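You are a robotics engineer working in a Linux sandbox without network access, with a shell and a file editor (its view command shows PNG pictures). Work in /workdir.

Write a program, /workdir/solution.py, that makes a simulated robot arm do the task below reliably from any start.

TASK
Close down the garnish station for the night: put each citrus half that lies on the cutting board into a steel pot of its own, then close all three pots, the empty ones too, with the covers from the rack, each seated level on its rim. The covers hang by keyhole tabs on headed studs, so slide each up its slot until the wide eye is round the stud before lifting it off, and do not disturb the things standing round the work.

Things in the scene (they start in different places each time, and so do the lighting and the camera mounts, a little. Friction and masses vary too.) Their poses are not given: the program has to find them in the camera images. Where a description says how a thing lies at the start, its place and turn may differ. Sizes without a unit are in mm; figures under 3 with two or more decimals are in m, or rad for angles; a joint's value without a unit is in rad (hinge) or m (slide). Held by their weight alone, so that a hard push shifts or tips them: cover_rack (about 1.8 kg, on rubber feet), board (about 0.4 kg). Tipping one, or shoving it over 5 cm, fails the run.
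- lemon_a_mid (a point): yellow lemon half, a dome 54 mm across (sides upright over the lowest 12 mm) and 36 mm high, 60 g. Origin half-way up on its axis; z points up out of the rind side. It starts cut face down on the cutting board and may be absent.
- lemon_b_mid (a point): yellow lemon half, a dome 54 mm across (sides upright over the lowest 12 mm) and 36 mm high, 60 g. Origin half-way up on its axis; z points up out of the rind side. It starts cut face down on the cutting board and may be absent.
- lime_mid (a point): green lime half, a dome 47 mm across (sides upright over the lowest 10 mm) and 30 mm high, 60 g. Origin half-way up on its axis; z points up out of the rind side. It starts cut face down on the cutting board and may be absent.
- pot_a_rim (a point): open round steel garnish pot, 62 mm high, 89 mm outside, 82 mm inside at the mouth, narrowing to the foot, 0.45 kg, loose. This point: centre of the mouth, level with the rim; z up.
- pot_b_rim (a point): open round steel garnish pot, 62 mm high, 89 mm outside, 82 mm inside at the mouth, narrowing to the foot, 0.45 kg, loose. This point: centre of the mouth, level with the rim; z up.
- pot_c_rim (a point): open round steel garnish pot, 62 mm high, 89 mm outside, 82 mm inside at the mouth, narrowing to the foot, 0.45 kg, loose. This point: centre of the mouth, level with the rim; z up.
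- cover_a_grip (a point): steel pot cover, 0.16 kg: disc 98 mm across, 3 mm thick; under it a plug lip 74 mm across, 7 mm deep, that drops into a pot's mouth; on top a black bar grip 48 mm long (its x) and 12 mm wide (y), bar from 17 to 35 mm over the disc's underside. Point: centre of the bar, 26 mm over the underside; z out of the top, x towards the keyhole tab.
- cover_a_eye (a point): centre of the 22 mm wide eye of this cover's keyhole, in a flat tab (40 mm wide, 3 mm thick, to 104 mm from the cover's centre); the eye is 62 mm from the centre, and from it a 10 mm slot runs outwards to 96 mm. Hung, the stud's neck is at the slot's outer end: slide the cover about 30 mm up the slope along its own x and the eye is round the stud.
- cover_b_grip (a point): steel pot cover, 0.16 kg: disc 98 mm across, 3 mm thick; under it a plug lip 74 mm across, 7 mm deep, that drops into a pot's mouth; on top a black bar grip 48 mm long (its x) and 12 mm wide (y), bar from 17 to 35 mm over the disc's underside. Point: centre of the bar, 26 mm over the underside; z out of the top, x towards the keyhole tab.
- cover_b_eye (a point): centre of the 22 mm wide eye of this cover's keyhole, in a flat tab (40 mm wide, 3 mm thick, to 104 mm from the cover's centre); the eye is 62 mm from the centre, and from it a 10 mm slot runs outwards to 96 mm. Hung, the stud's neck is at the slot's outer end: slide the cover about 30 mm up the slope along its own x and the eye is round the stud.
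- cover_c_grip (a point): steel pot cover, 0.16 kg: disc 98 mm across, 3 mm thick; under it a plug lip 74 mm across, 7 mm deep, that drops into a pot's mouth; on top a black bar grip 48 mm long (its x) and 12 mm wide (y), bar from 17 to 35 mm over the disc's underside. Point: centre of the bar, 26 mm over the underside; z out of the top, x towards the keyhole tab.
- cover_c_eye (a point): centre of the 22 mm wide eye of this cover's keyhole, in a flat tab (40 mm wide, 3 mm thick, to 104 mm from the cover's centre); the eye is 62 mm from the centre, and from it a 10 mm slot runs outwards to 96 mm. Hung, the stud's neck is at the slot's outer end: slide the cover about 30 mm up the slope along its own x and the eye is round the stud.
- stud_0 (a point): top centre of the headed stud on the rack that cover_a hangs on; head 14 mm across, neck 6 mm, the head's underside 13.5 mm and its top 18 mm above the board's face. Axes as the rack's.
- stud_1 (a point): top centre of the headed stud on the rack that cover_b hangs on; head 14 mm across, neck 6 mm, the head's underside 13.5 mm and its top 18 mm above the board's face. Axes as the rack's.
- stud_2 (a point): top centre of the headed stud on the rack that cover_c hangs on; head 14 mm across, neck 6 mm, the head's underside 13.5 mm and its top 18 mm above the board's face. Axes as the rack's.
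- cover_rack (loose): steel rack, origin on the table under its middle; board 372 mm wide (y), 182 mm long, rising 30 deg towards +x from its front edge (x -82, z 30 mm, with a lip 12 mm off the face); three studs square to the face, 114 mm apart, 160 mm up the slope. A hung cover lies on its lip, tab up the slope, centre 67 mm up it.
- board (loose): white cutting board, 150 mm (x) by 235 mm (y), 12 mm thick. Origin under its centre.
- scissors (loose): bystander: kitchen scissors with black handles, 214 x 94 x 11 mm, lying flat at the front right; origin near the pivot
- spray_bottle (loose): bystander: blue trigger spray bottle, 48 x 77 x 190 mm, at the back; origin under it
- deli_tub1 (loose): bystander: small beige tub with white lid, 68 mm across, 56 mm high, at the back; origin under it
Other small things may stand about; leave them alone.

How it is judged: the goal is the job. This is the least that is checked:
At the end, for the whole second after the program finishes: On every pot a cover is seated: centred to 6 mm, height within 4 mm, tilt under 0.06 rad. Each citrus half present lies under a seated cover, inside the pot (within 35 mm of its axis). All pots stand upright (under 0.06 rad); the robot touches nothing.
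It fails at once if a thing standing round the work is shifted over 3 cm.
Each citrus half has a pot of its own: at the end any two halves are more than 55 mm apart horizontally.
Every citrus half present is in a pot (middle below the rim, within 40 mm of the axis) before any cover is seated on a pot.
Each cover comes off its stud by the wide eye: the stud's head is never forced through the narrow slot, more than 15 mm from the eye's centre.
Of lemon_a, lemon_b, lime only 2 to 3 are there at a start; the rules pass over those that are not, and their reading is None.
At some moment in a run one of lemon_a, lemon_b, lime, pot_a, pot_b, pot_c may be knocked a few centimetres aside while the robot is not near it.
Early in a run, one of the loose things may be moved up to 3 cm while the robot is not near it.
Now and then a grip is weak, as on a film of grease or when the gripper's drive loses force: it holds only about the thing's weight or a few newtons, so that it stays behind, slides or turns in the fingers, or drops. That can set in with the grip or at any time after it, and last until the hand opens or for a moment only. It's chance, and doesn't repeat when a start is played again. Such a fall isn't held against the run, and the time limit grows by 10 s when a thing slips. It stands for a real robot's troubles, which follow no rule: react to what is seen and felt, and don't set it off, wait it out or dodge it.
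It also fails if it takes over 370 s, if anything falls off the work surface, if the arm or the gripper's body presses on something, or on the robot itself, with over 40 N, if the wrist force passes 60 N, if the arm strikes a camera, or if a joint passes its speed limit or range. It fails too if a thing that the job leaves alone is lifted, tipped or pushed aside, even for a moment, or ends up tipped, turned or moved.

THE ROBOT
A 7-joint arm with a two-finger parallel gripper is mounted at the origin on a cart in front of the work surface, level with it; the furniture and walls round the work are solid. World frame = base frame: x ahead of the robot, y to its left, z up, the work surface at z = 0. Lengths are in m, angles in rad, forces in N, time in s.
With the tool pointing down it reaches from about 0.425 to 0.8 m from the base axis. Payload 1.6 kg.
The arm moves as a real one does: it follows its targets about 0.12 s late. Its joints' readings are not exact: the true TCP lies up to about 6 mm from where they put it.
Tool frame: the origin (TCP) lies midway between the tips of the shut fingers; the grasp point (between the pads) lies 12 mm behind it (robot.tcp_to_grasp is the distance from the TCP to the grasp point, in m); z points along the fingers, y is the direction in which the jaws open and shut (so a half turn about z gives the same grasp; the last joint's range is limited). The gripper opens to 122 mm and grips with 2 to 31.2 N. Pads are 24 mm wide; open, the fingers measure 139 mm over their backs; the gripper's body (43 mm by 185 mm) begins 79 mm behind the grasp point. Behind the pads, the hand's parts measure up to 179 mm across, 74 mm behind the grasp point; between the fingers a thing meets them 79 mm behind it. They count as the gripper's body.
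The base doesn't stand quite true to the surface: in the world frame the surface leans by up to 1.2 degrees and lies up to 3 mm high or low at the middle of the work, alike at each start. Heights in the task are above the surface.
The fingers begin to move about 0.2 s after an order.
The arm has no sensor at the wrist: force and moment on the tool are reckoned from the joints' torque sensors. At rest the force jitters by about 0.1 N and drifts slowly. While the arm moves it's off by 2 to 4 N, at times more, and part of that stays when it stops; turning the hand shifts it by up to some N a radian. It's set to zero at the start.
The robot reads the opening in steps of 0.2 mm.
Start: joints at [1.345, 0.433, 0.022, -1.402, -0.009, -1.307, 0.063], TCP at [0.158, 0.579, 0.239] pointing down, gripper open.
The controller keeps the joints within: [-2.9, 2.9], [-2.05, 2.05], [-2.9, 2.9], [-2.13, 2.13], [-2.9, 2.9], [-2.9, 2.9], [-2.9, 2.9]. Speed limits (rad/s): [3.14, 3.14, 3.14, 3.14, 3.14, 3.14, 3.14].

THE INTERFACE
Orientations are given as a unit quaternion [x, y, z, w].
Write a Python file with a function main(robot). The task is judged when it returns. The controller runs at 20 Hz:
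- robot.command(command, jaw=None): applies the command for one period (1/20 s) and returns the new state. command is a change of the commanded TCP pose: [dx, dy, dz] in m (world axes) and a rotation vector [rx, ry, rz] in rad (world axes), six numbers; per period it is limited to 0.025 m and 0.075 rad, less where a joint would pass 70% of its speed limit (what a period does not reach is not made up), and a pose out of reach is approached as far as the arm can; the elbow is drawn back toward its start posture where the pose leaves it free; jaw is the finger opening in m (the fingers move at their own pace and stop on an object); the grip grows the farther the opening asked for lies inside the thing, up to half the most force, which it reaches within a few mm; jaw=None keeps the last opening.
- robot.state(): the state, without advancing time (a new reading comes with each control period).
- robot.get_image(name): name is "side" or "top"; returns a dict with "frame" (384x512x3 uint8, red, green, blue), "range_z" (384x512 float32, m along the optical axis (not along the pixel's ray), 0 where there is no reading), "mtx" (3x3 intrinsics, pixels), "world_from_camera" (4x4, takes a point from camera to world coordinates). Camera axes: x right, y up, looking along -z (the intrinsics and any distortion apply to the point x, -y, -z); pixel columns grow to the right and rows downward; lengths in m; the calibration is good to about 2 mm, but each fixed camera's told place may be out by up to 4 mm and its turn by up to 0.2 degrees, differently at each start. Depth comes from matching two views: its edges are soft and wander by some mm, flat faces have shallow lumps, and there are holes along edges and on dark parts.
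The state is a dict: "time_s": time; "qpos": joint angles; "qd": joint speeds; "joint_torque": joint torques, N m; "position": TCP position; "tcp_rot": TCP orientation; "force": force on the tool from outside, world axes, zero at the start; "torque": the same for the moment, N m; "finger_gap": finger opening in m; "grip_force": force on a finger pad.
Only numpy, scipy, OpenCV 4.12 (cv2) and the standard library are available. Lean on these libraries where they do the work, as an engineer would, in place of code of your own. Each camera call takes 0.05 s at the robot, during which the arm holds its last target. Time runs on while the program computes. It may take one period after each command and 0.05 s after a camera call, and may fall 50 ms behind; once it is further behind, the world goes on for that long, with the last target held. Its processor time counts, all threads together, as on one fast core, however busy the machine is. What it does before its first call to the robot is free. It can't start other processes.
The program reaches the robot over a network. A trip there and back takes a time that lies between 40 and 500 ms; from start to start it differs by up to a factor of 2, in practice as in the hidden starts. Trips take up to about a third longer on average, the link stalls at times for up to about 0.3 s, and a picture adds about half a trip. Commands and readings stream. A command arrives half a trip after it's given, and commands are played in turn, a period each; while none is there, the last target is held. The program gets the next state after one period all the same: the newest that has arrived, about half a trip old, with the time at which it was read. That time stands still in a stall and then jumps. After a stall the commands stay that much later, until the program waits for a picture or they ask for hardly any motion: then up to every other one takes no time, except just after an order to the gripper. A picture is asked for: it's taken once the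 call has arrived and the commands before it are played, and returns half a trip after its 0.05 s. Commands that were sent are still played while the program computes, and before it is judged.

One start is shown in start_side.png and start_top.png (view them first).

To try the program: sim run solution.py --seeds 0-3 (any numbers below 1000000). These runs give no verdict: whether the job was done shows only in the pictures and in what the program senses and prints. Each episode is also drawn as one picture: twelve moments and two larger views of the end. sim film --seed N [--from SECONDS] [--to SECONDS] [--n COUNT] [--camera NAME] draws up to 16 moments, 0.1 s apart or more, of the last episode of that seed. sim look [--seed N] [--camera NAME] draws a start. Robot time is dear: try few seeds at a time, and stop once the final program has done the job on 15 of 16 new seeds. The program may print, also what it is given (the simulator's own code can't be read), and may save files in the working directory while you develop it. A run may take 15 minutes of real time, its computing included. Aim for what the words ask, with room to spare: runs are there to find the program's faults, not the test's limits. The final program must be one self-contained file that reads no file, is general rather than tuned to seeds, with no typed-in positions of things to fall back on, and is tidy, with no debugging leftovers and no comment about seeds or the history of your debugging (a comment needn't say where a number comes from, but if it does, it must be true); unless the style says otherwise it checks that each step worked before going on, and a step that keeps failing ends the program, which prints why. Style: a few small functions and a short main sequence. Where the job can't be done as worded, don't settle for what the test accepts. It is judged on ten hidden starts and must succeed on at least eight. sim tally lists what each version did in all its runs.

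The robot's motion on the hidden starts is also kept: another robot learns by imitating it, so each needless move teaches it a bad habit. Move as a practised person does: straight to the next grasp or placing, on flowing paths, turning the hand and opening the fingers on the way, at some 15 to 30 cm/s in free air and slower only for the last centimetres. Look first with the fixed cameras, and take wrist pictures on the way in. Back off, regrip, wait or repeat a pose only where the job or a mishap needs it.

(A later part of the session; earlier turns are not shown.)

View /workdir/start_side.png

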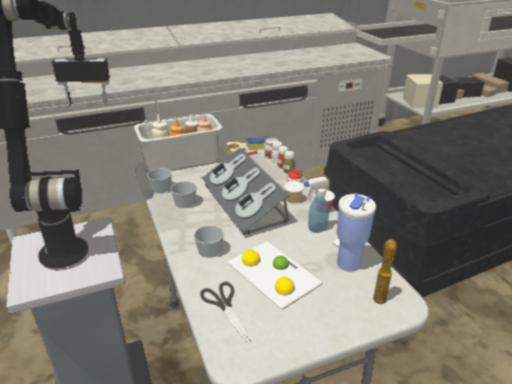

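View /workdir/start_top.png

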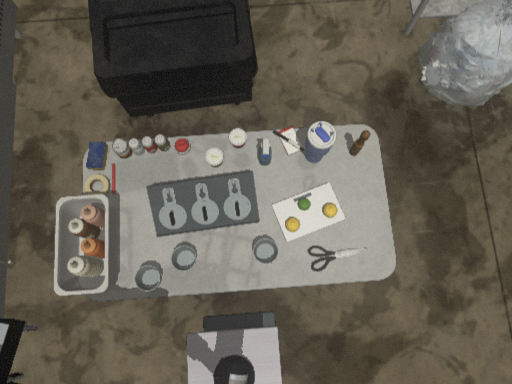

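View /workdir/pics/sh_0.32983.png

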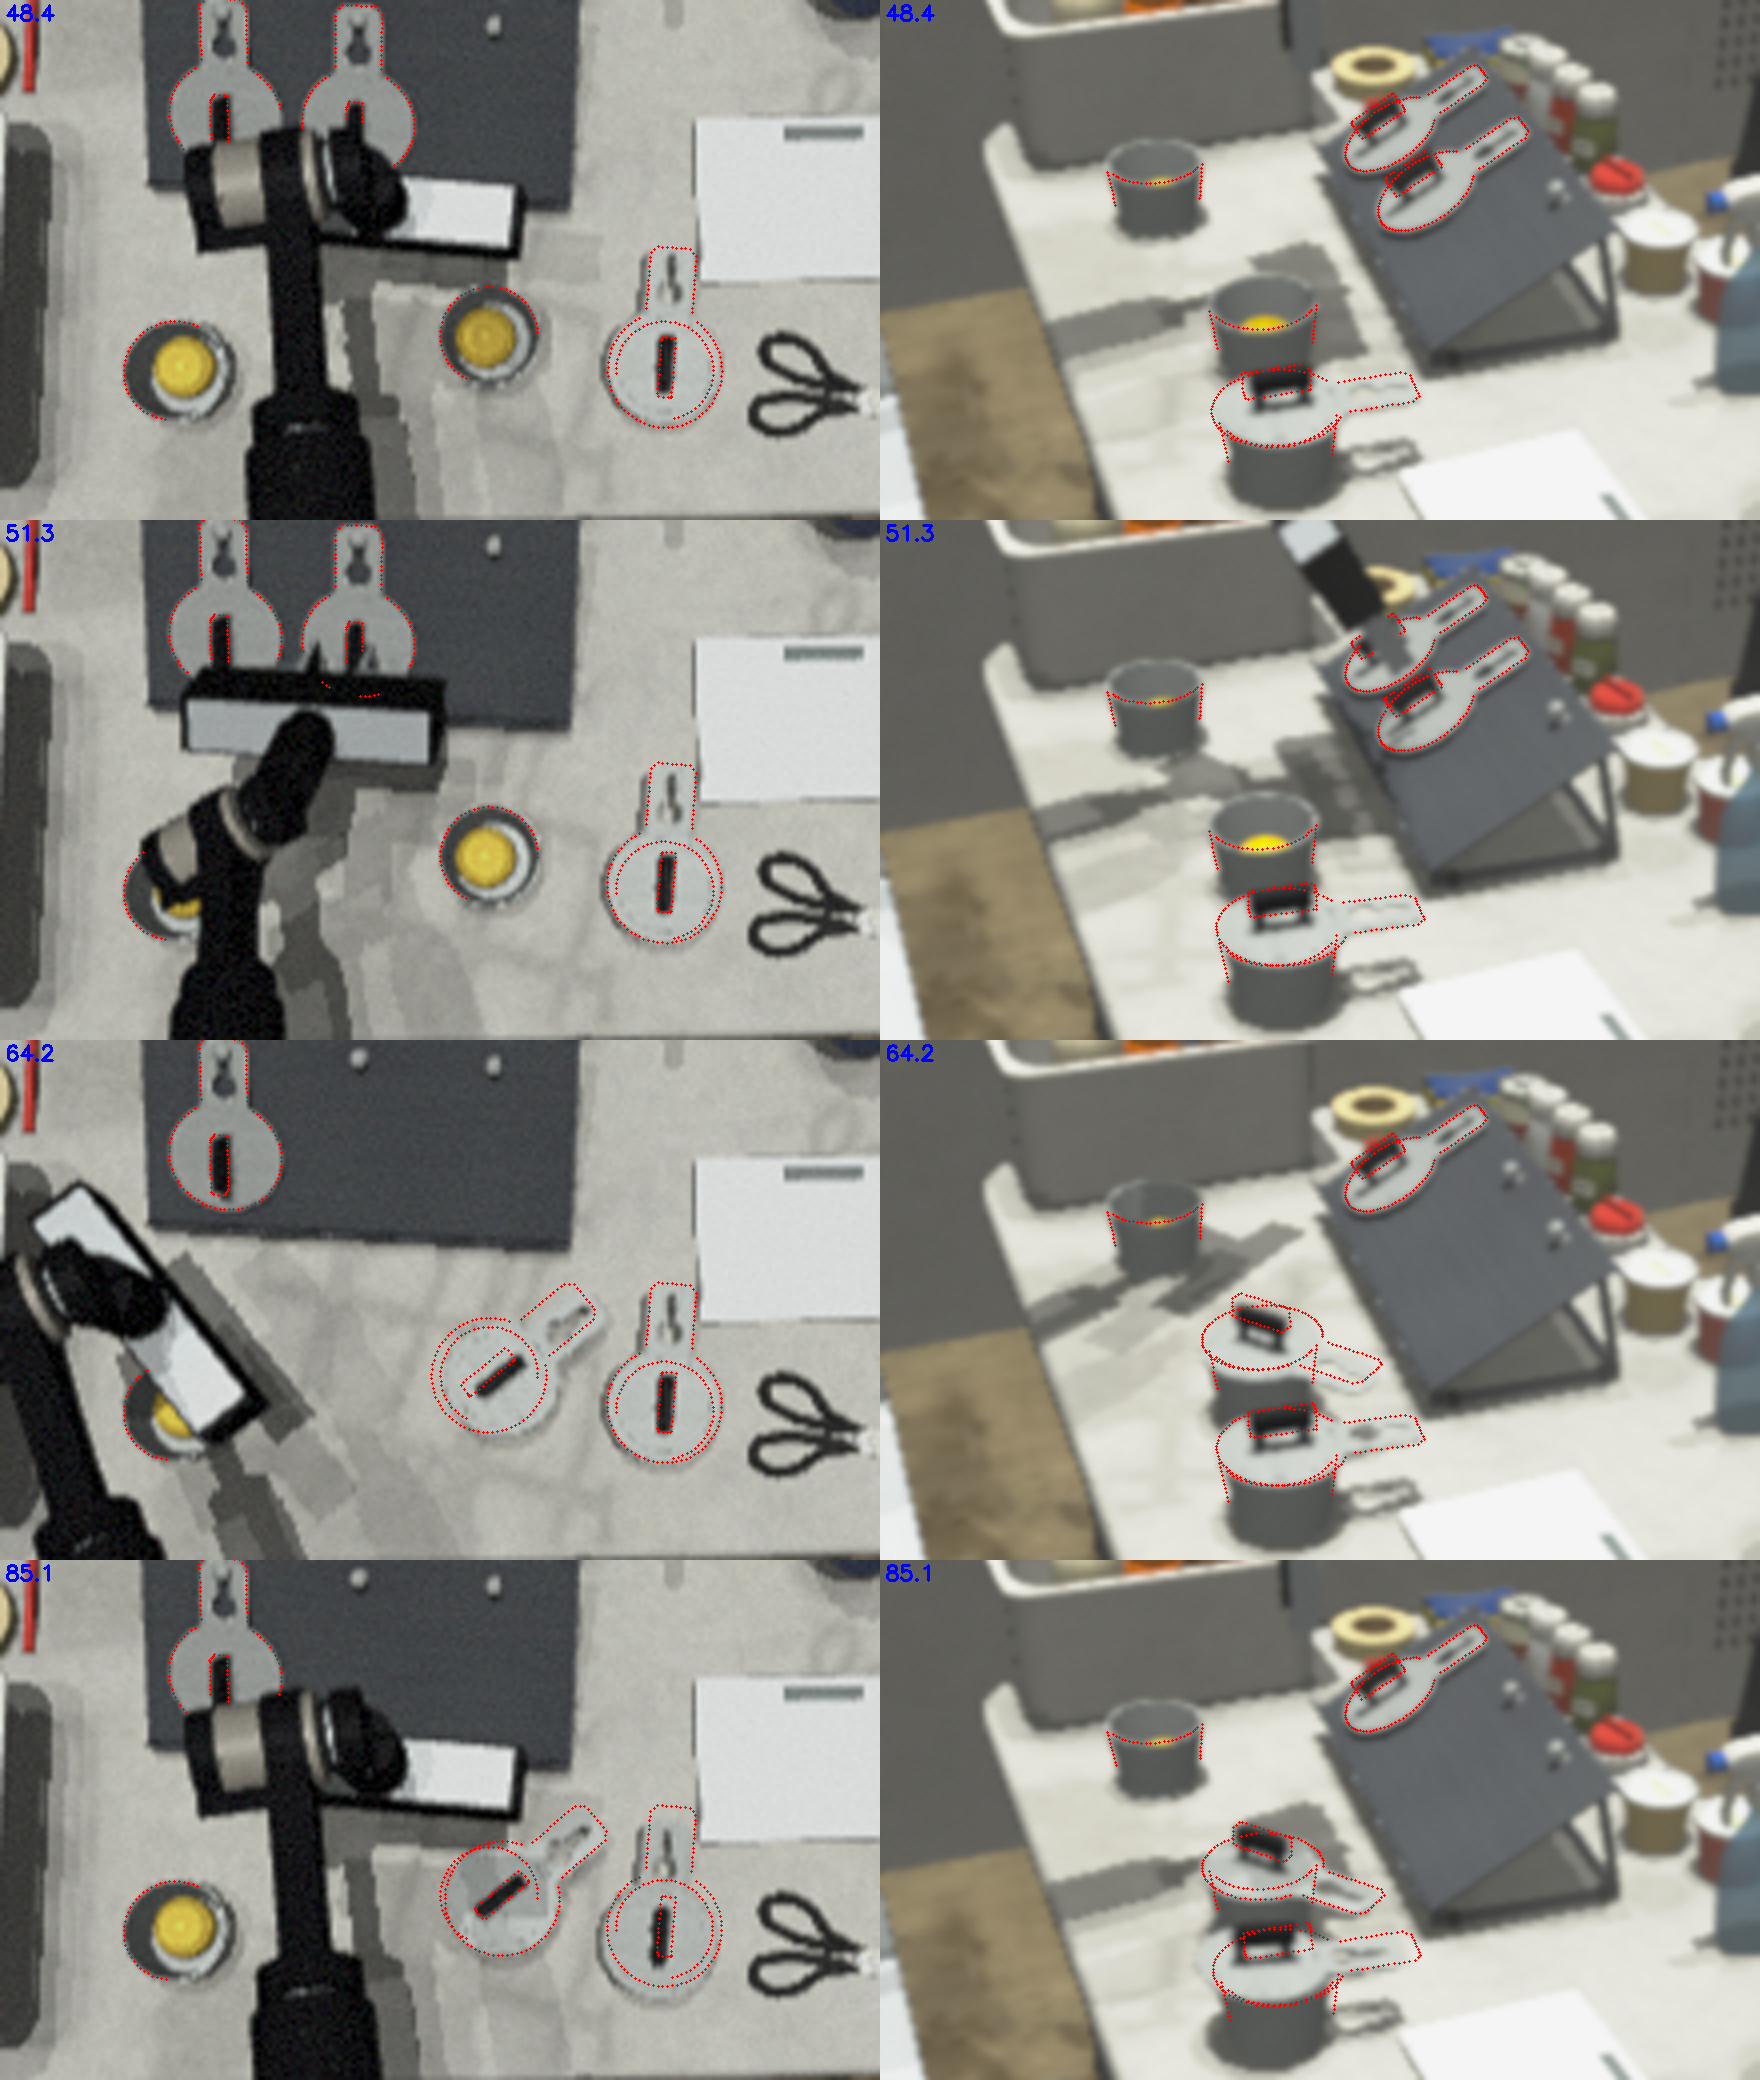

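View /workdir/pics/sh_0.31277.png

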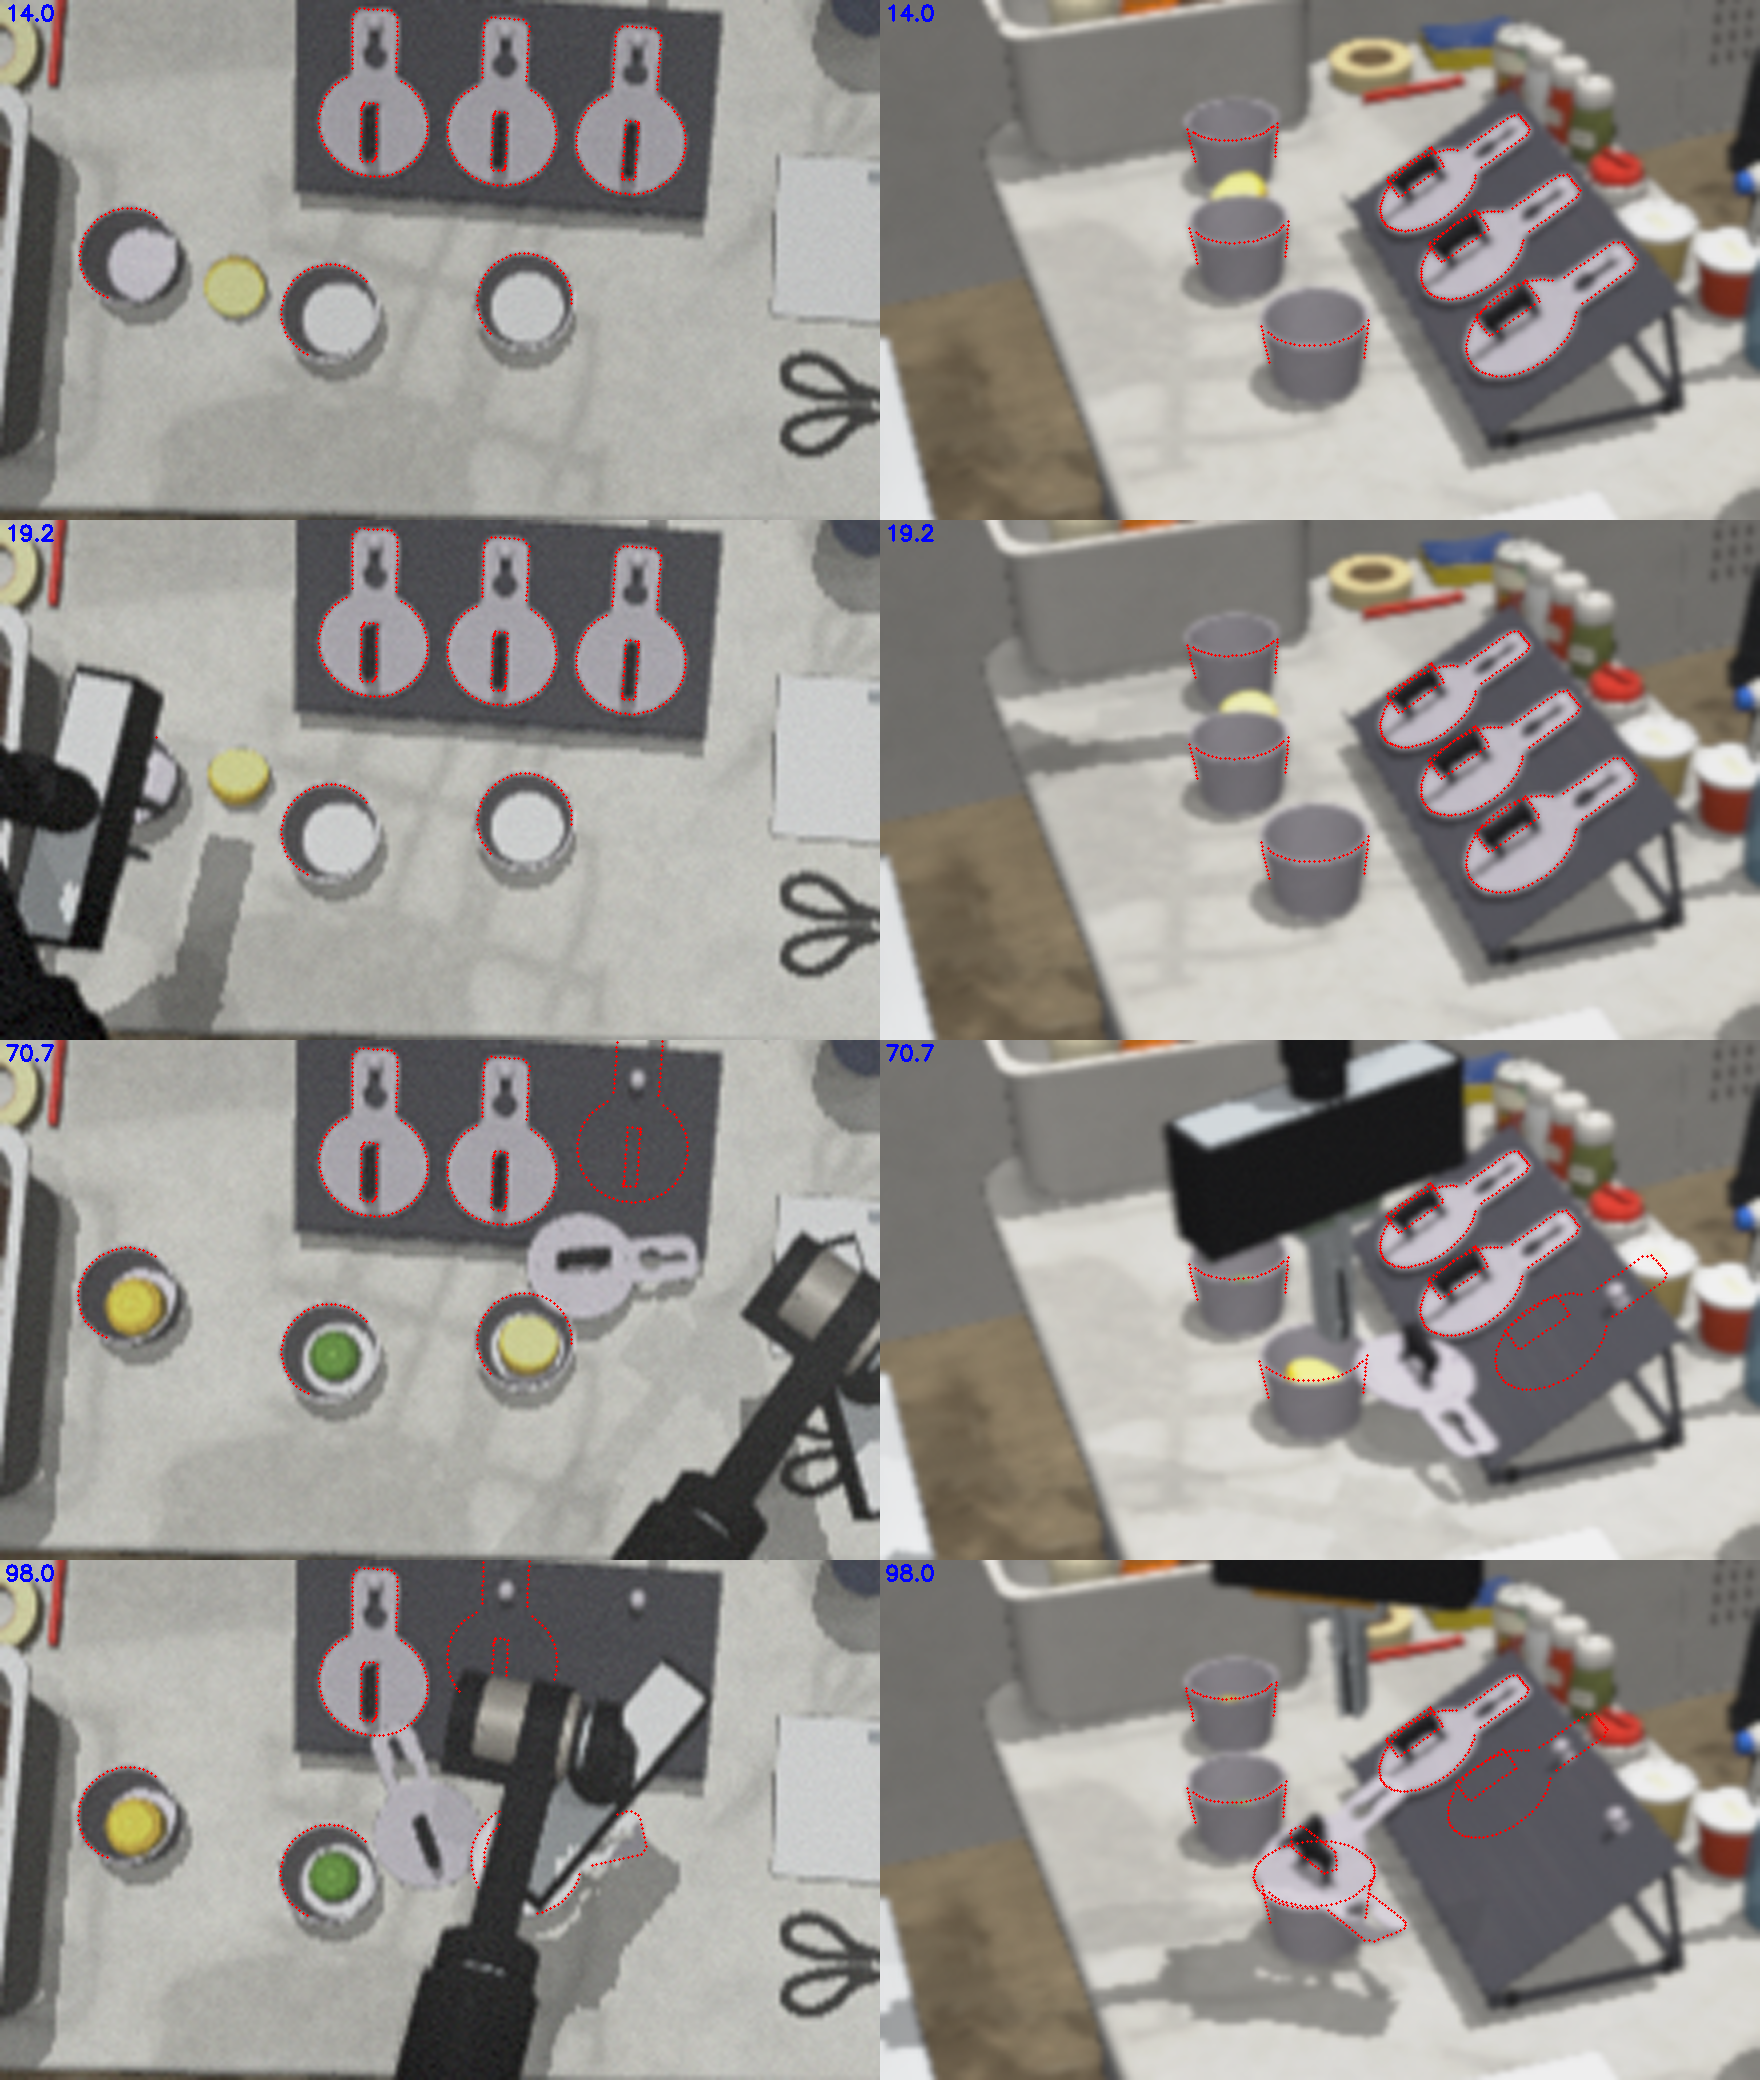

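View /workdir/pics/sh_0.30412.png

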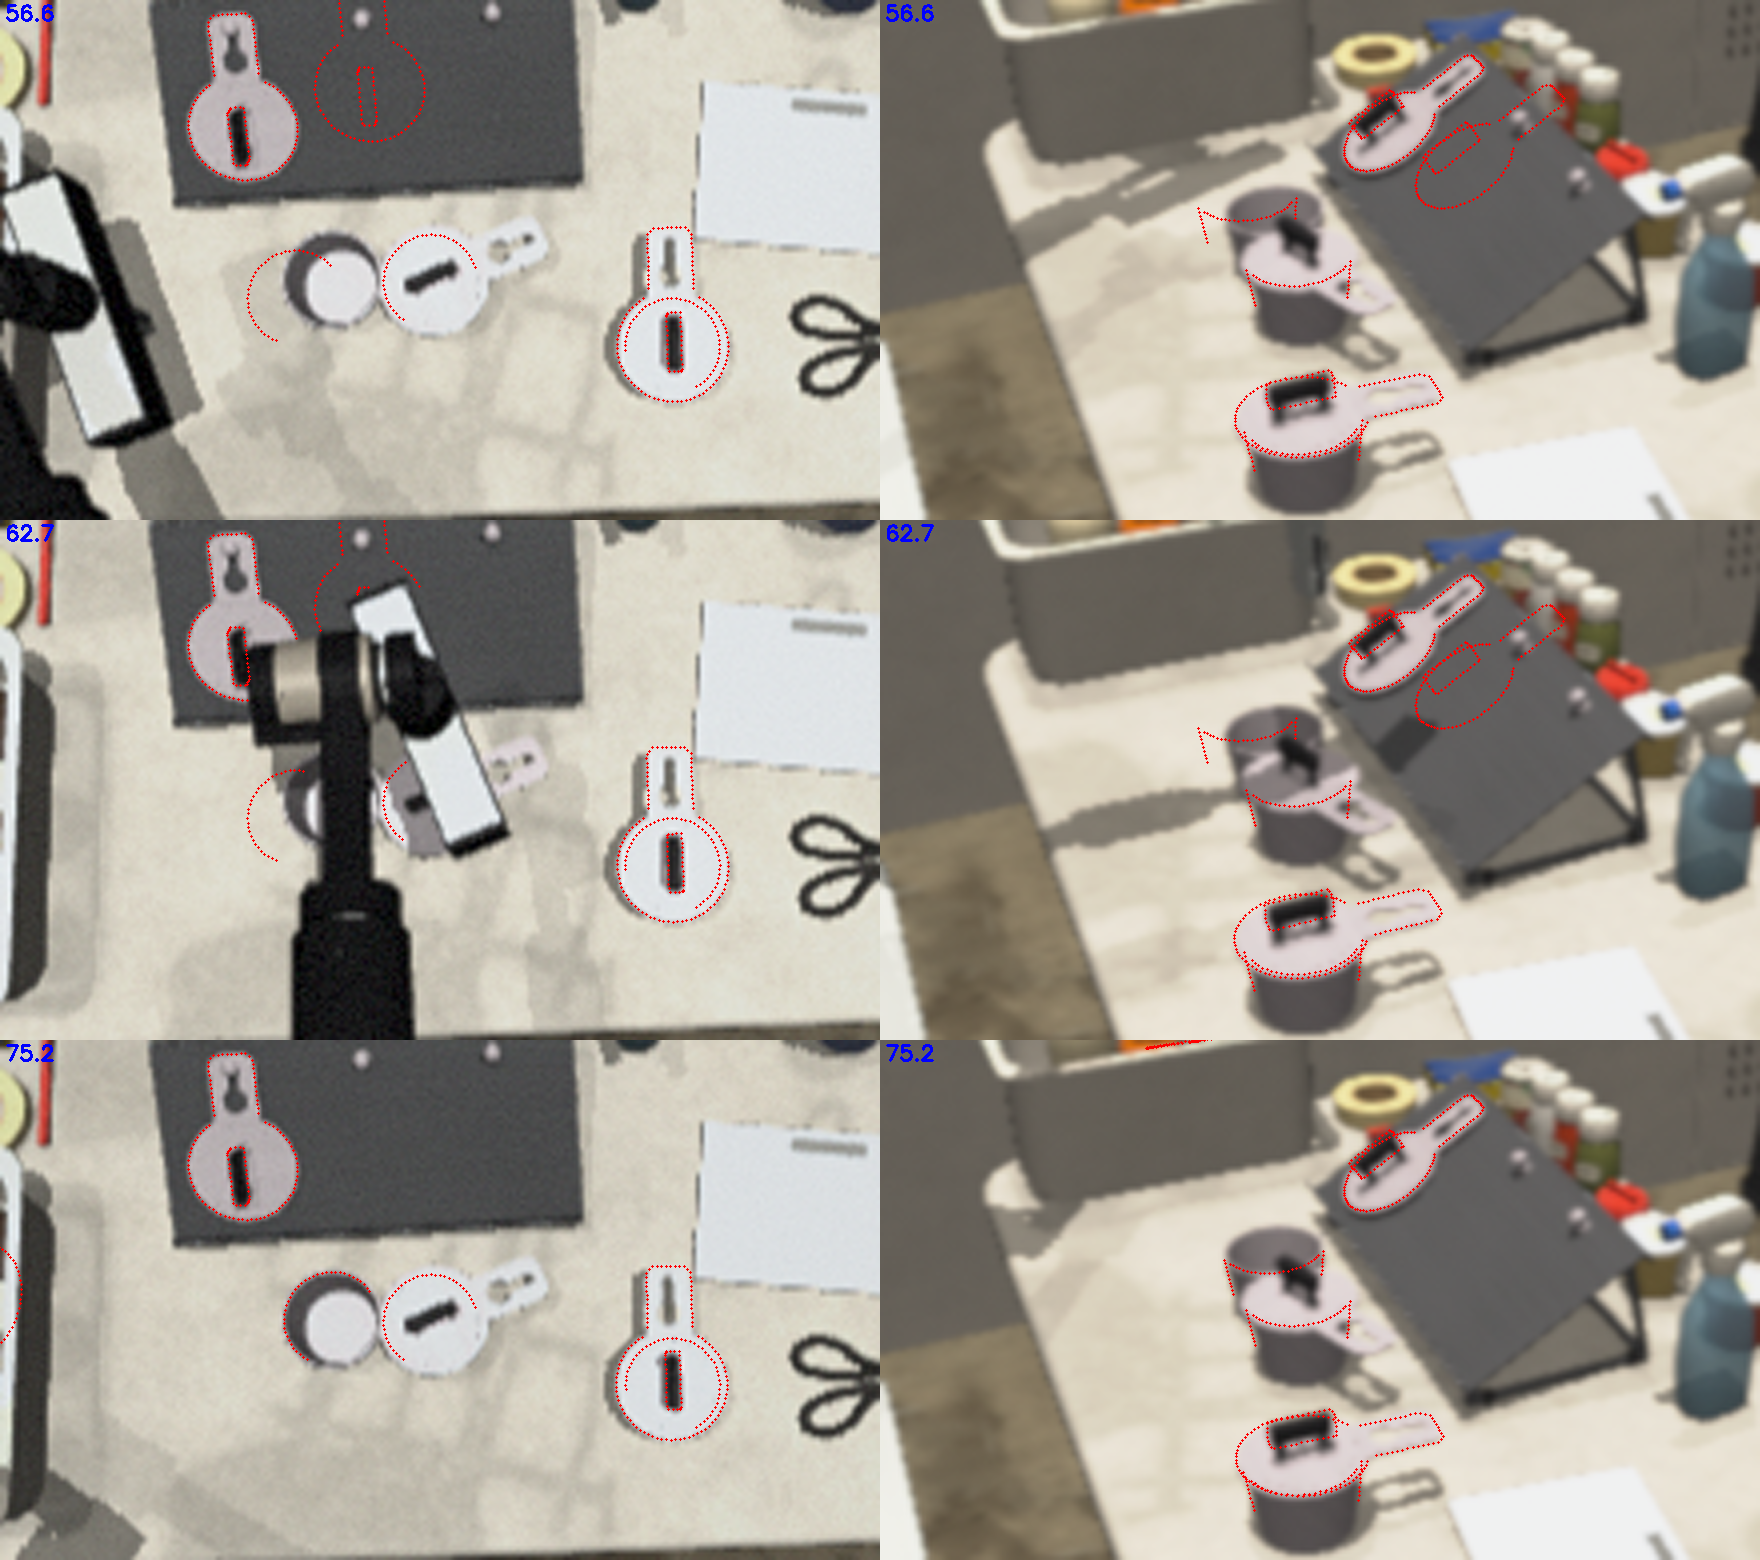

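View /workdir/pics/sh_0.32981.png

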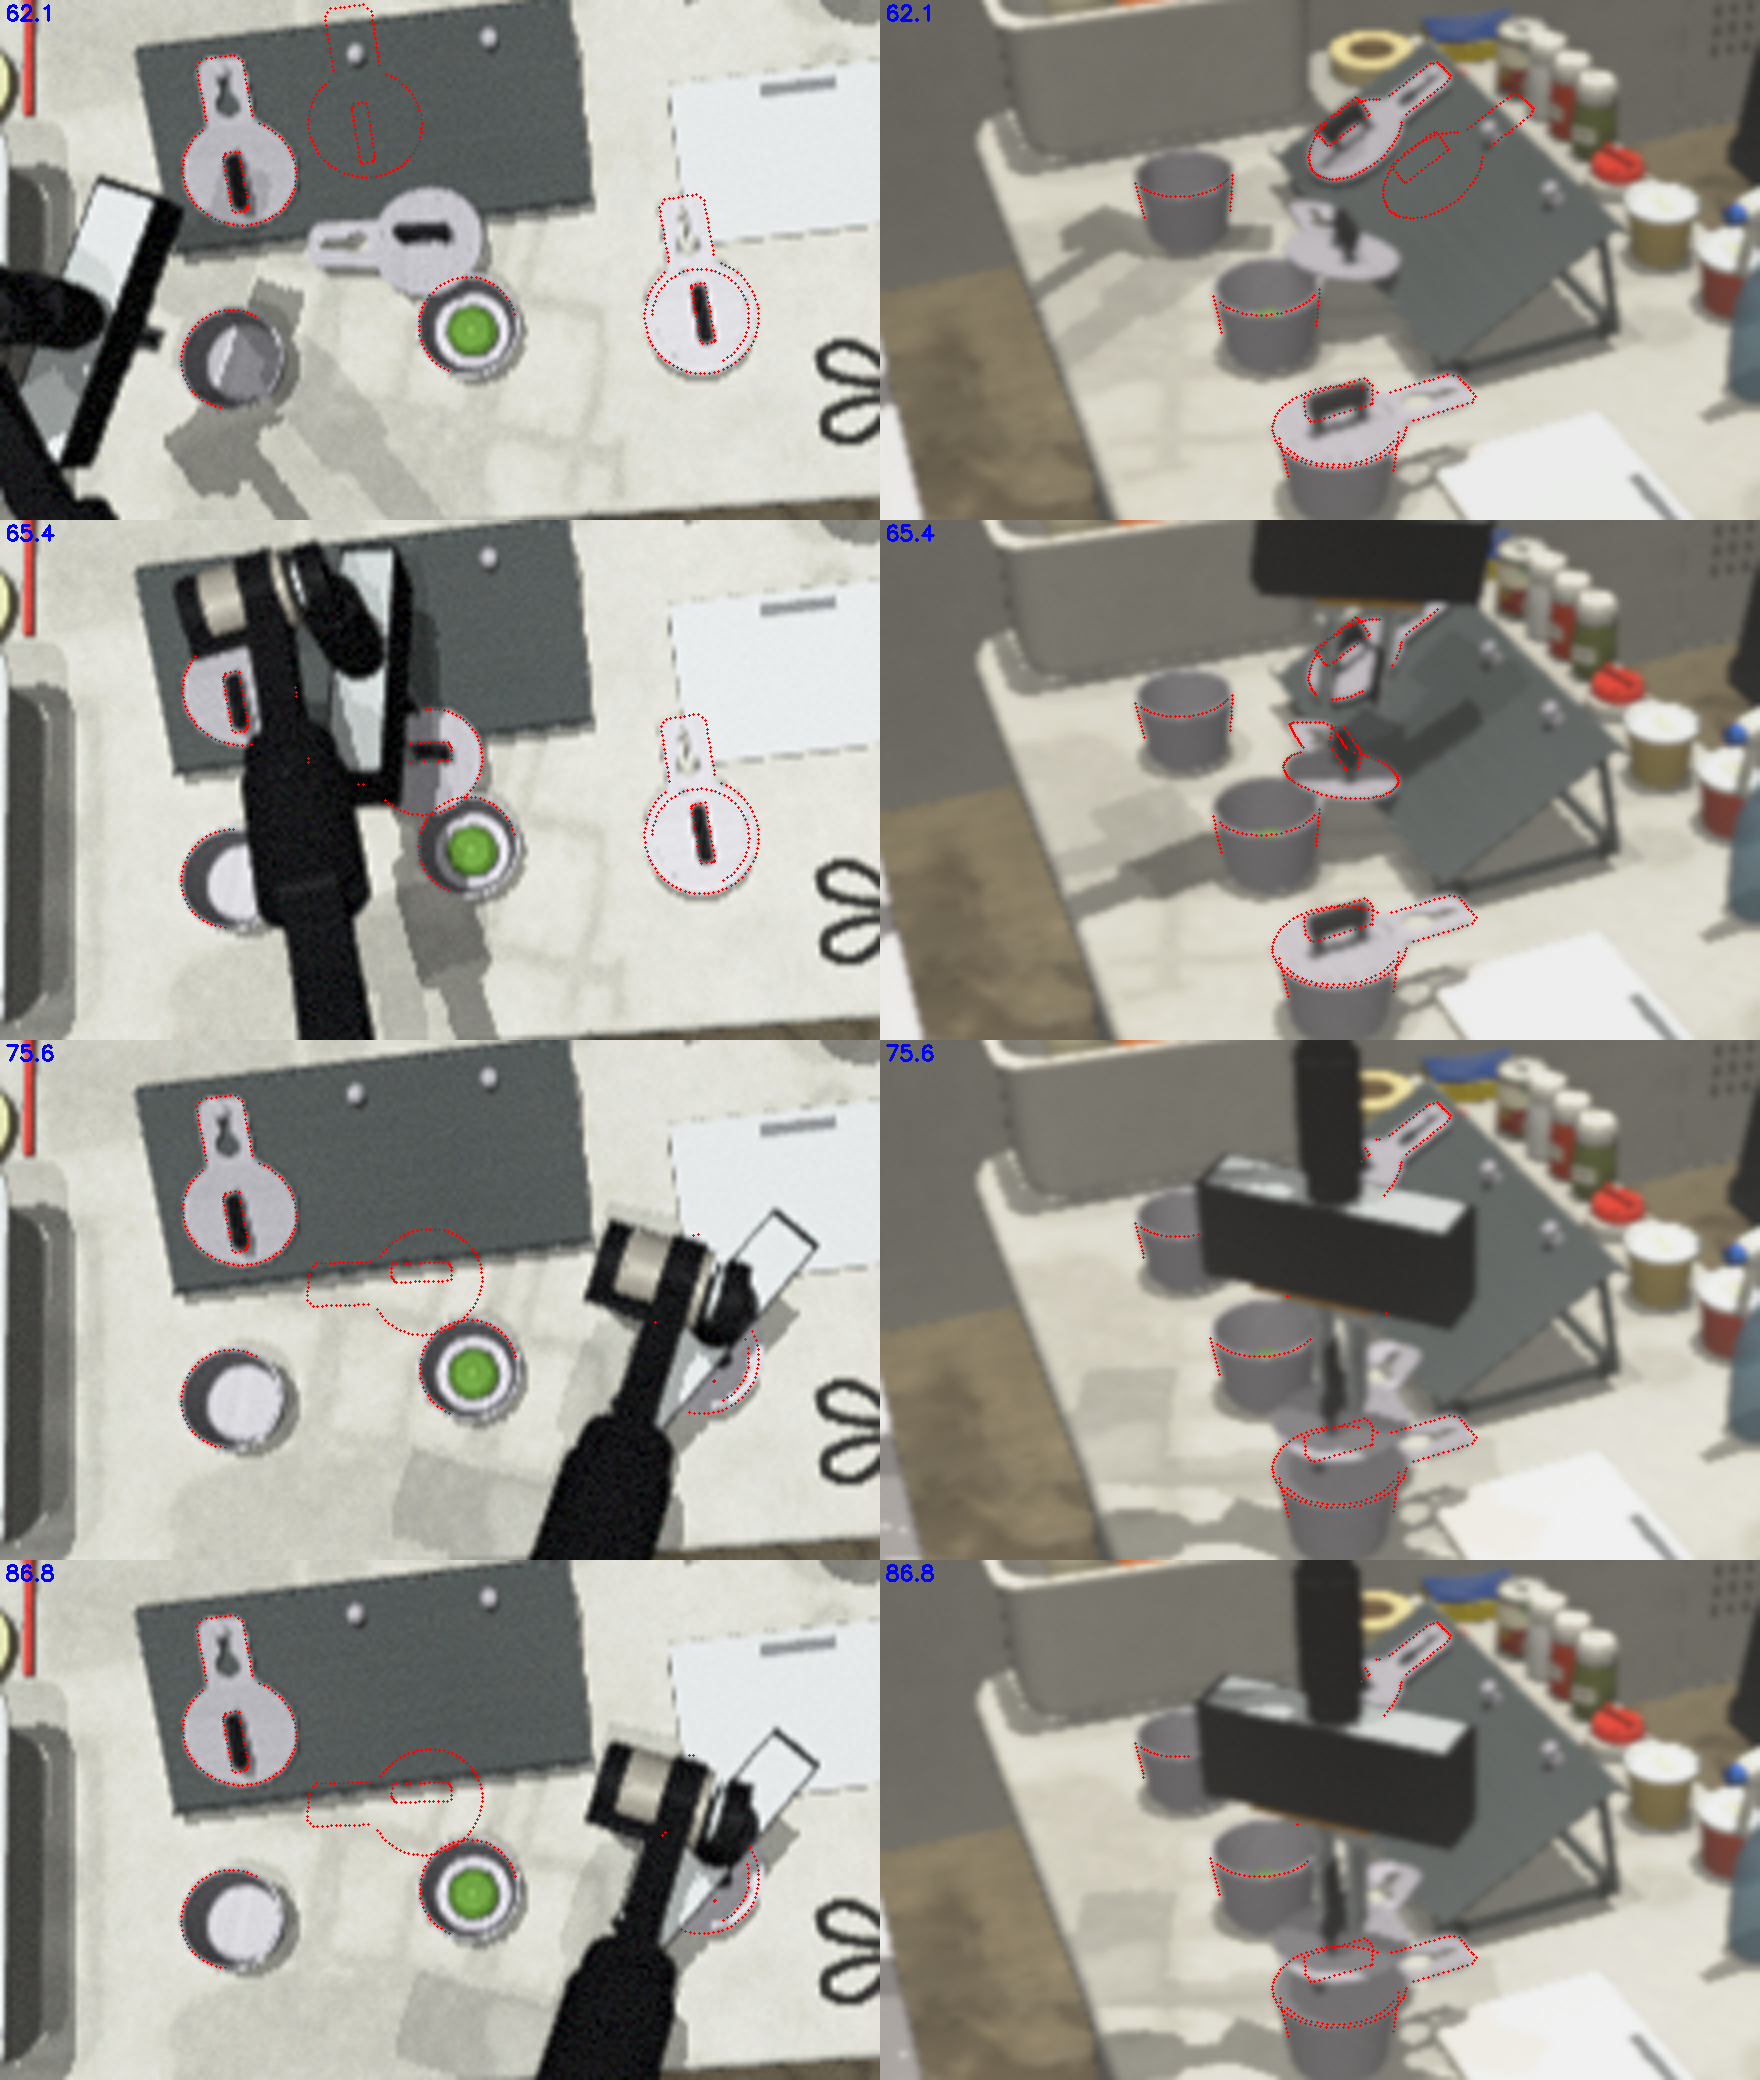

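```bash
cd /workdir; cat > ed.py <<'E'
s=open('/workdir/solution.py').read()
def rep(a,b):
    global s
    assert s.count(a)==1,(s.count(a),a)
    s=s.replace(a,b)
def cut(a,b,new):
    global s
    i=s.index(a); j=s.index(b,i); s=s[:i]+new+s[j:]
def save(): open('/workdir/solution.py','w').write(s)
E
python3 - <<'E'
from ed import *
rep('''Citrus = namedtuple("Citrus", "radius height upright hues saturation")
LEMON = Citrus(0.027, 0.036, 0.012, (20, 33), 120)
LIME = Citrus(0.0235, 0.030, 0.010, (34, 60), 95)
''','''Citrus = namedtuple("Citrus", "radius height upright hues")
LEMON = Citrus(0.027, 0.036, 0.012, (20, 33))
LIME = Citrus(0.0235, 0.030, 0.010, (34, 60))
RIND, FLESH = 100, 62                   # least colour saturation of each
''')
rep('''    def hides(self, points):
        """Whether something stands well in front of each point."""''','''    def hides(self, points, margin=0.085):
        """Whether something stands well in front of each point."""''')
rep("< depth - 0.085","< depth - margin")
cut("    def track_pot","    def track_rack",'''    def clear_of(self, thing, others):
        """The knocks that do not carry a thing into one of the others."""
        places = [other.frame[:2, 3] for other in others if other is not thing]
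        return KNOCKS[KDTree(places).query((thing.frame @ KNOCKS)[:, :2, 3])[0] > 0.075]

    def track_pot(self, pot):
        side = self.views[-1]
        gone = pot.lost or pot.absent(side)

        def plausible(moved):
            return not moved.absent(side) and (gone or apart(moved.frame, pot.frame) < 0.02
                                               or moved.support(self.views[:1]) > 0.72)

        seen = self.follow(pot, POT_HEIGHT, self.clear_of(pot, self.pots), plausible)
        pot.lost = gone and not seen

    def sits_on(self, cover, pot):
        """Whether a cover lies at rim height, as it can only with its lip in the mouth."""
        error = relative(self.upright(pot.frame, POT_HEIGHT), cover.frame)
        height, tilt = error[2, 3], np.arccos(min(error[2, 2], 1))
        return apart(cover.frame, pot.frame) < 0.025 and -0.005 < height < 0.0032 - 0.02 * tilt

    def track_closed_pot(self, pot, judge):
        """Follow a closed pot by its cover. If `judge`, a cover that is not seated is lost."""
        seen = Cover(self.upright(pot.cover.frame, POT_HEIGHT))
        gone = pot.absent(self.views[-1]) or seen.support(self.views) < 0.3
        if gone:
            seen.search(self.views, self.clear_of(pot.cover, self.covers))
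        seen.refine(self.views)
        if seen.support(self.views) > 0.55:
            pot.cover.frame = seen.frame
            if apart(seen.frame, pot.frame) > 0.015:
                pot.frame, pot.evidence = self.upright(seen.frame, POT_HEIGHT), {}
            hidden = any(v.hides(place(seen.frame, BAR)).any() for v in self.views)
            gone = not hidden and not self.sits_on(seen, pot)
        if gone and judge:
            pot.cover.lost, pot.lost, pot.cover = True, True, None

''')
rep("""        support = thing.support(self.views)
        if support < 0.55:""","""        support = thing.support(self.views)
        if support < 0.55 and not thing.support(self.views[:1]) > 0.7:""")
rep("silhouette(box(0.024, 0.0055, 0.018, 0.034), eye, False)","silhouette(BAR, eye, False)")
rep("def hand_shape(","BAR = box(0.024, 0.0055, 0.018, 0.034)\n\n\ndef hand_shape(")
rep("[0.01, 0.01, 0.006, 0.1, 0.1, 0.1])","[0.01, 0.01, 0.006, tilt, tilt, 0.1])")
rep("def __init__(self, frame, slot=None):","def __init__(self, frame, slot=None, tilt=0.02):")
rep('''    def citrus_spots(self, view):''','''    def citrus_spots(self, view, saturation=FLESH):''')
rep("kind.saturation, 40","saturation, 40")
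cut("    def track_fruit","    def in_full_view",'''    def track_fruit(self):
        """Update which pots hold a half, and where the other halves lie."""
        spots = [(view, kind, spot) for view in self.views for kind, spot in self.citrus_spots(view)
                 if not (self.arm.holding and apart(pose(*spot), self.arm.hand) < 0.045)
                 and all(np.linalg.norm(spot - other) > 0.05 for other in self.lookalikes)]
        for pot in self.pots:
            if any(pot.holds(spot) for *_, spot in spots):
                pot.filled = True
            elif pot.filled and not pot.cover and self.in_full_view(pot, self.views[0]):
                pot.filled = False
        self.loose = [fruit for fruit in self.loose if self.still_there(fruit, spots)]
        if self.missing_fruit() > 0:
            self.add_fruit([(view, kind, spot) for view, kind, spot in spots
                            if not any(pot.holds(spot) for pot in self.pots)], self.views)

    def still_there(self, fruit, spots):
        fruit.refine()
        if fruit.support(self.views) > 0.4:
            fruit.refine(self.views)
            return True
        middle = fruit.frame[:3, 3]
        if all(view.hides(middle[None], 0.04) for view in self.views):
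            return True
        return not fruit.evidence and any(np.linalg.norm(s - middle) < 0.025 for *_, s in spots)

    def add_fruit(self, spots, views):
        """Take the likeliest spots for the missing halves; one that has rolled fits no outline."""
        found = []
        for view, kind, spot in spots:
            rough = on_plane(self.table, *spot[:2], max(self.height(spot), kind.height / 2))
            fruit = Fruit(kind, rough)
            fruit.search(views, NEARBY if len(views) == 2 else NEARBY[NEARBY[:, 2, 3] == 0])
            fruit.refine(views)
            support = fruit.support(views)
            if support > 0.6:
                found.append((support, fruit))
            elif (self.pots and view.camera is self.cameras["top"]
                  and not view.hides(place(rough, arc(0.035, 0))).any()):
                found.append((0, Fruit(kind, rough)))
        for _, fruit in sorted(found, key=lambda pair: -pair[0]):
            if self.missing_fruit() > 0 and all(apart(fruit.frame, f.frame) > 0.035
                                                for f in self.loose):
                self.loose.append(fruit)

''')
rep("        self.track_fruit(self.first[:1])\n","""        top = self.first[0]
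        self.add_fruit([(top, *spot) for spot in self.citrus_spots(top, RIND)], [top])
""")
rep("self.track_fruit(self.views)","self.track_fruit()")
cut("    def fit_fruit","            level = on_plane(",'''    def bars(self, top):
        """Rough poses of covers, from the black bars in the top view and the depth round them."""
        around = cv2.morphologyEx(top.grey, cv2.MORPH_CLOSE, np.ones((11, 11)))
        _, labels, stats, centres = cv2.connectedComponentsWithStats(
            np.uint8(top.grey < 0.3 * around), connectivity=4)
        rows, columns = np.indices(labels.shape)
        for label in np.flatnonzero(abs(stats[:, cv2.CC_STAT_AREA] - 70) < 50):
            bar = labels == label
            pixels = np.argwhere(bar)[:, ::-1]
            width, length = sorted(cv2.minAreaRect(np.float32(pixels))[1])
            if not (7 < length < 18 and 1.5 < width < 8):
                continue
            disc = np.hypot(columns - centres[label, 0], rows - centres[label, 1]) < 11
            points = self.depth_points(top, disc & ~ndimage.binary_dilation(bar, iterations=2))
            if len(points) < 60 or not in_reach(points.mean(0)):
                continue
            plane = fit_plane(points, 0.004)
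            if not -0.005 < self.height(points.mean(0)) < 0.12 or np.hypot(*plane[:2]) > 2:
                continue
''')
rep("top.camera.rays(np.argwhere(bar)[:, ::-1])","top.camera.rays(pixels)")
cut("        about_bar = pose","    def look(self",'''        offsets = about_bar(moves(span(0.004, 0.004), z=span(0.008, 0.004), rx=span(0.24, 0.08),
                                  ry=span(0.24, 0.08), rz=span(0.08, 0.08)))
        best = 0.5
        for frame in self.bars(self.views[0]):
            if any(np.linalg.norm((frame - other.frame)[:3, 3]) < 0.03
                   for other in self.covers if not other.lost and other is not cover):
                continue
            for yaw in (0, np.pi):
                trial = Cover(frame @ pose(rz=yaw), tilt=0.08)
                trial.search(self.views, offsets)
                trial.refine(self.views)
                if trial.support(self.views) > best:
                    best = trial.support(self.views)
                    cover.frame, cover.evidence, cover.lost = trial.frame, trial.evidence, False

''')
rep("def free_cover_shape",'''def about_bar(offsets):
    """Offsets of a cover taken about the middle of its bar."""
    return pose(z=BAR_HEIGHT) @ offsets @ pose(z=-BAR_HEIGHT)


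def free_cover_shape''')
cut("    seen.search(scene.views, pose(z=BAR","    seen.refine(scene.views)\n    slipped",'''    seen.search(scene.views, about_bar(moves(span(0.018, 0.003), z=np.arange(-0.015, 0.007, 0.003),
                                             ry=span(0.6, 0.04))))
''')
rep('''def look(self, names=("top", "side")):''','''def look(self, names=("top", "side"), judge=False):''')
rep("self.check_seat(pot)","self.track_closed_pot(pot, judge)")
rep("""rz=heading(scene.arm.target)))
    scene.look()""","""rz=heading(scene.arm.target)))
    scene.look(judge=not scene.arm.holding)""")
rep("""    travel(scene, pose(0.5 * np.cos""","""    azimuth = np.clip(azimuth, -0.9, 1.2)
    travel(scene, pose(0.5 * np.cos""")
save()
E
cat > t8.py <<'E'
from t4 import *
import glob
def scene_for(vs,info):
    sc=Scene.__new__(Scene); sc.views=list(vs.values()); sc.cameras={n:v.camera for n,v in vs.items()}; sc.table=info['table']; sc.depth_tables={v.camera:info['dt'][n] for n,v in vs.items()}
    sc.pots=[Pot(f) for f in info['pots']]; sc.covers=[]; sc.loose=[]; sc.lookalikes=[]; return sc
if __name__=='__main__':
  for key in sys.argv[1:]:
    for vs,s,info in looks(key):
        if len(vs)<2 or s['position'][2]<.2: continue
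        sc=scene_for(vs,info); print(key,'%.0f'%s['time_s'],'bars',len(list(sc.bars(sc.views[0]))),end=' ')
        for k in range(4):
            c=Cover(np.eye(4)); c.lost=True; sc.find_cover(c)
            if c.lost: break
            sc.covers.append(c); o=''
            for p in sc.pots:
                if apart(p.frame,c.frame)<.025:
                    d=Cover(sc.upright(c.frame,POT_HEIGHT)); d.refine(sc.views)
                    for x in (c,d):
                        e=relative(sc.upright(p.frame,POT_HEIGHT),x.frame); o+=' dz%.1f t%.2f%s'%(e[2,3]*1e3,np.arccos(e[2,2]),'' if sc.sits_on(x,p) else ' NO')
            print('|',(c.frame[:3,3]*1e3).round().astype(int),'%.2f'%c.support(sc.views),o or 't%.2f'%np.arccos(c.frame[2,2]),end=' ')
        print()
E
export OMP_NUM_THREADS=1; for k in 0.32983 0.31277 0.30412 0.32981; do python3 t8.py $k > /tmp/o$k & done; wait; cat /tmp/o0.3*
```

```text
0.30412 12 bars 13 | [624 205  66] 0.91 t0.49 | [627  92  65] 0.87 t0.50 | [630 -22  64] 0.86 t0.51 
0.30412 38 bars 8 | [627  92  65] 0.88 t0.50 | [614 -22  59] 0.82 t0.56 
0.30412 57 bars 6 | [623 205  65] 0.90 t0.49 | [483  38  60] 0.74  dz-1.4 t0.01 dz-1.3 t0.00 | [ 418 -168   61] 0.69  dz-1.5 t0.08 dz-0.8 t0.00 
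0.30412 60 bars 7 | [623 205  66] 0.92 t0.48 | [483  38  59] 0.71  dz-1.8 t0.01 dz-1.6 t0.00 
0.30412 63 bars 5 | [ 420 -168   62] 0.61  dz-0.2 t0.14 dz-0.6 t0.00 
0.30412 79 bars 6 | [624 205  65] 0.90 t0.50 | [483  38  59] 0.78  dz-1.8 t0.01 dz-1.7 t0.00 | [ 418 -167   61] 0.69  dz-1.4 t0.08 dz-1.1 t0.00 
0.30412 91 bars 6 | [623 205  66] 0.89 t0.48 | [481  39  59] 0.71  dz-1.6 t0.03 dz-0.9 t0.00 | [ 419 -167   61] 0.70  dz-0.4 t0.08 dz-0.2 t0.00 
0.30412 101 bars 6 | [623 205  66] 0.89 t0.48 | [482  39  60] 0.71  dz-0.5 t0.02 dz-0.4 t0.00 | [ 419 -167   61] 0.69  dz-0.7 t0.07 dz-0.2 t0.00 
0.30412 105 bars 5 | [624 205  64] 0.92 t0.50 | [482  40  59] 0.75  dz-1.4 t0.02 dz-0.9 t0.00 
0.30412 113 bars 7 | [624 205  66] 0.89 t0.49 | [484  40  61] 0.71  dz0.5 t0.07 dz-0.8 t0.00 | [ 419 -166   61] 0.68  dz-0.6 t0.06 dz-0.5 t0.00 
0.31277 14 bars 16 | [622  96  66] 0.93 t0.50 | [ 611 -132   65] 0.90 t0.50 | [617 -18  65] 0.89 t0.50 
0.31277 17 bars 14 | [ 611 -131   65] 0.91 t0.51 | [617 -18  65] 0.87 t0.50 
0.31277 19 bars 15 | [622  96  66] 0.92 t0.50 | [ 611 -131   65] 0.89 t0.51 | [617 -18  65] 0.88 t0.50 
0.31277 22 bars 14 | [623  95  66] 0.90 t0.50 | [617 -18  65] 0.89 t0.50 
0.31277 25 bars 10 | [ 611 -132   65] 0.90 t0.51 
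0.31277 45 bars 15 | [623  96  65] 0.90 t0.50 | [ 611 -131   65] 0.90 t0.51 | [617 -18  65] 0.89 t0.51 
0.31277 48 bars 13 | [ 611 -132   64] 0.89 t0.51 | [617 -18  65] 0.87 t0.50 
0.31277 67 bars 11 | [622  95  66] 0.92 t0.50 | [616 -18  65] 0.89 t0.50 | [536 -89  51] 0.84 t0.21 
0.31277 71 bars 11 | [622  95  66] 0.95 t0.49 | [616 -18  65] 0.88 t0.50 | [536 -89  51] 0.83 t0.21 
0.31277 73 bars 6 
0.31277 76 bars 13 | [622  96  66] 0.89 t0.48 | [616 -18  65] 0.89 t0.49 | [536 -89  51] 0.83 t0.21 
0.31277 95 bars 10 | [621  95  66] 0.86 t0.49 | [497  51   4] 0.62 t0.46 | [468 -43  65] 0.61  dz1.7 t0.08 NO dz-0.8 t0.00 
0.31277 98 bars 7 | [622  95  66] 0.86 t0.49 | [497  50   6] 0.59 t0.45 
0.31277 101 bars 7 | [468 -44  61] 0.65  dz-2.3 t0.02 dz-1.6 t0.01 | [497  51   5] 0.59 t0.45 
0.31277 105 bars 11 | [623  96  61] 0.82 t0.55 | [469 -44  57] 0.61  dz-5.5 t0.06 NO dz0.3 t0.00 | [502  47  10] 0.61 t0.65 
0.31277 107 bars 8 | [622  95  65] 0.87 t0.50 | [498  52   4] 0.61 t0.48 
0.31277 111 bars 8 | [621  95  66] 0.85 t0.48 | [497  52   6] 0.59 t0.45 | [467 -44  63] 0.59  dz0.6 t0.07 dz-1.0 t0.00 
0.31277 113 bars 8 | [622  95  66] 0.85 t0.48 | [492  49  -1] 0.63 t0.18 | [469 -44  57] 0.62  dz-6.2 t0.06 NO dz-0.5 t0.00 
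0.32981 12 bars 12 | [598  87  65] 0.87 t0.50 | [604 -26  65] 0.87 t0.51 | [591 202  66] 0.86 t0.50 
0.32981 42 bars 7 | [ 436 -187   61] 0.59  dz0.1 t0.03 dz0.1 t0.01 
0.32981 62 bars 8 | [589 200  66] 0.88 t0.49 | [520  44  51] 0.78 t0.23 | [ 439 -187   62] 0.60  dz-0.1 t0.03 dz-0.1 t0.00 
0.32983 48 bars 10 | [ 407 -158   61] 0.66  dz-1.1 t0.07 dz-0.2 t0.01 
0.32983 64 bars 10 | [628 214  66] 0.80 t0.49 | [ 408 -158   62] 0.64  dz-1.4 t0.07 dz-0.7 t0.00 | [433 -20  62] 0.50  dz-1.0 t0.08 dz-1.6 t0.00 
0.32983 85 bars 9 | [434 -20  61] 0.68  dz-1.4 t0.03 dz-1.8 t0.01 | [ 395 -154   67] 0.55  dz4.3 t0.17 NO dz3.8 t0.01 NO 
0.32983 115 bars 9 | [433 -21  60] 0.69  dz-2.1 t0.00 dz-1.7 t0.00 | [ 403 -152   61] 0.62  dz-1.6 t0.08 dz-1.1 t0.01
```

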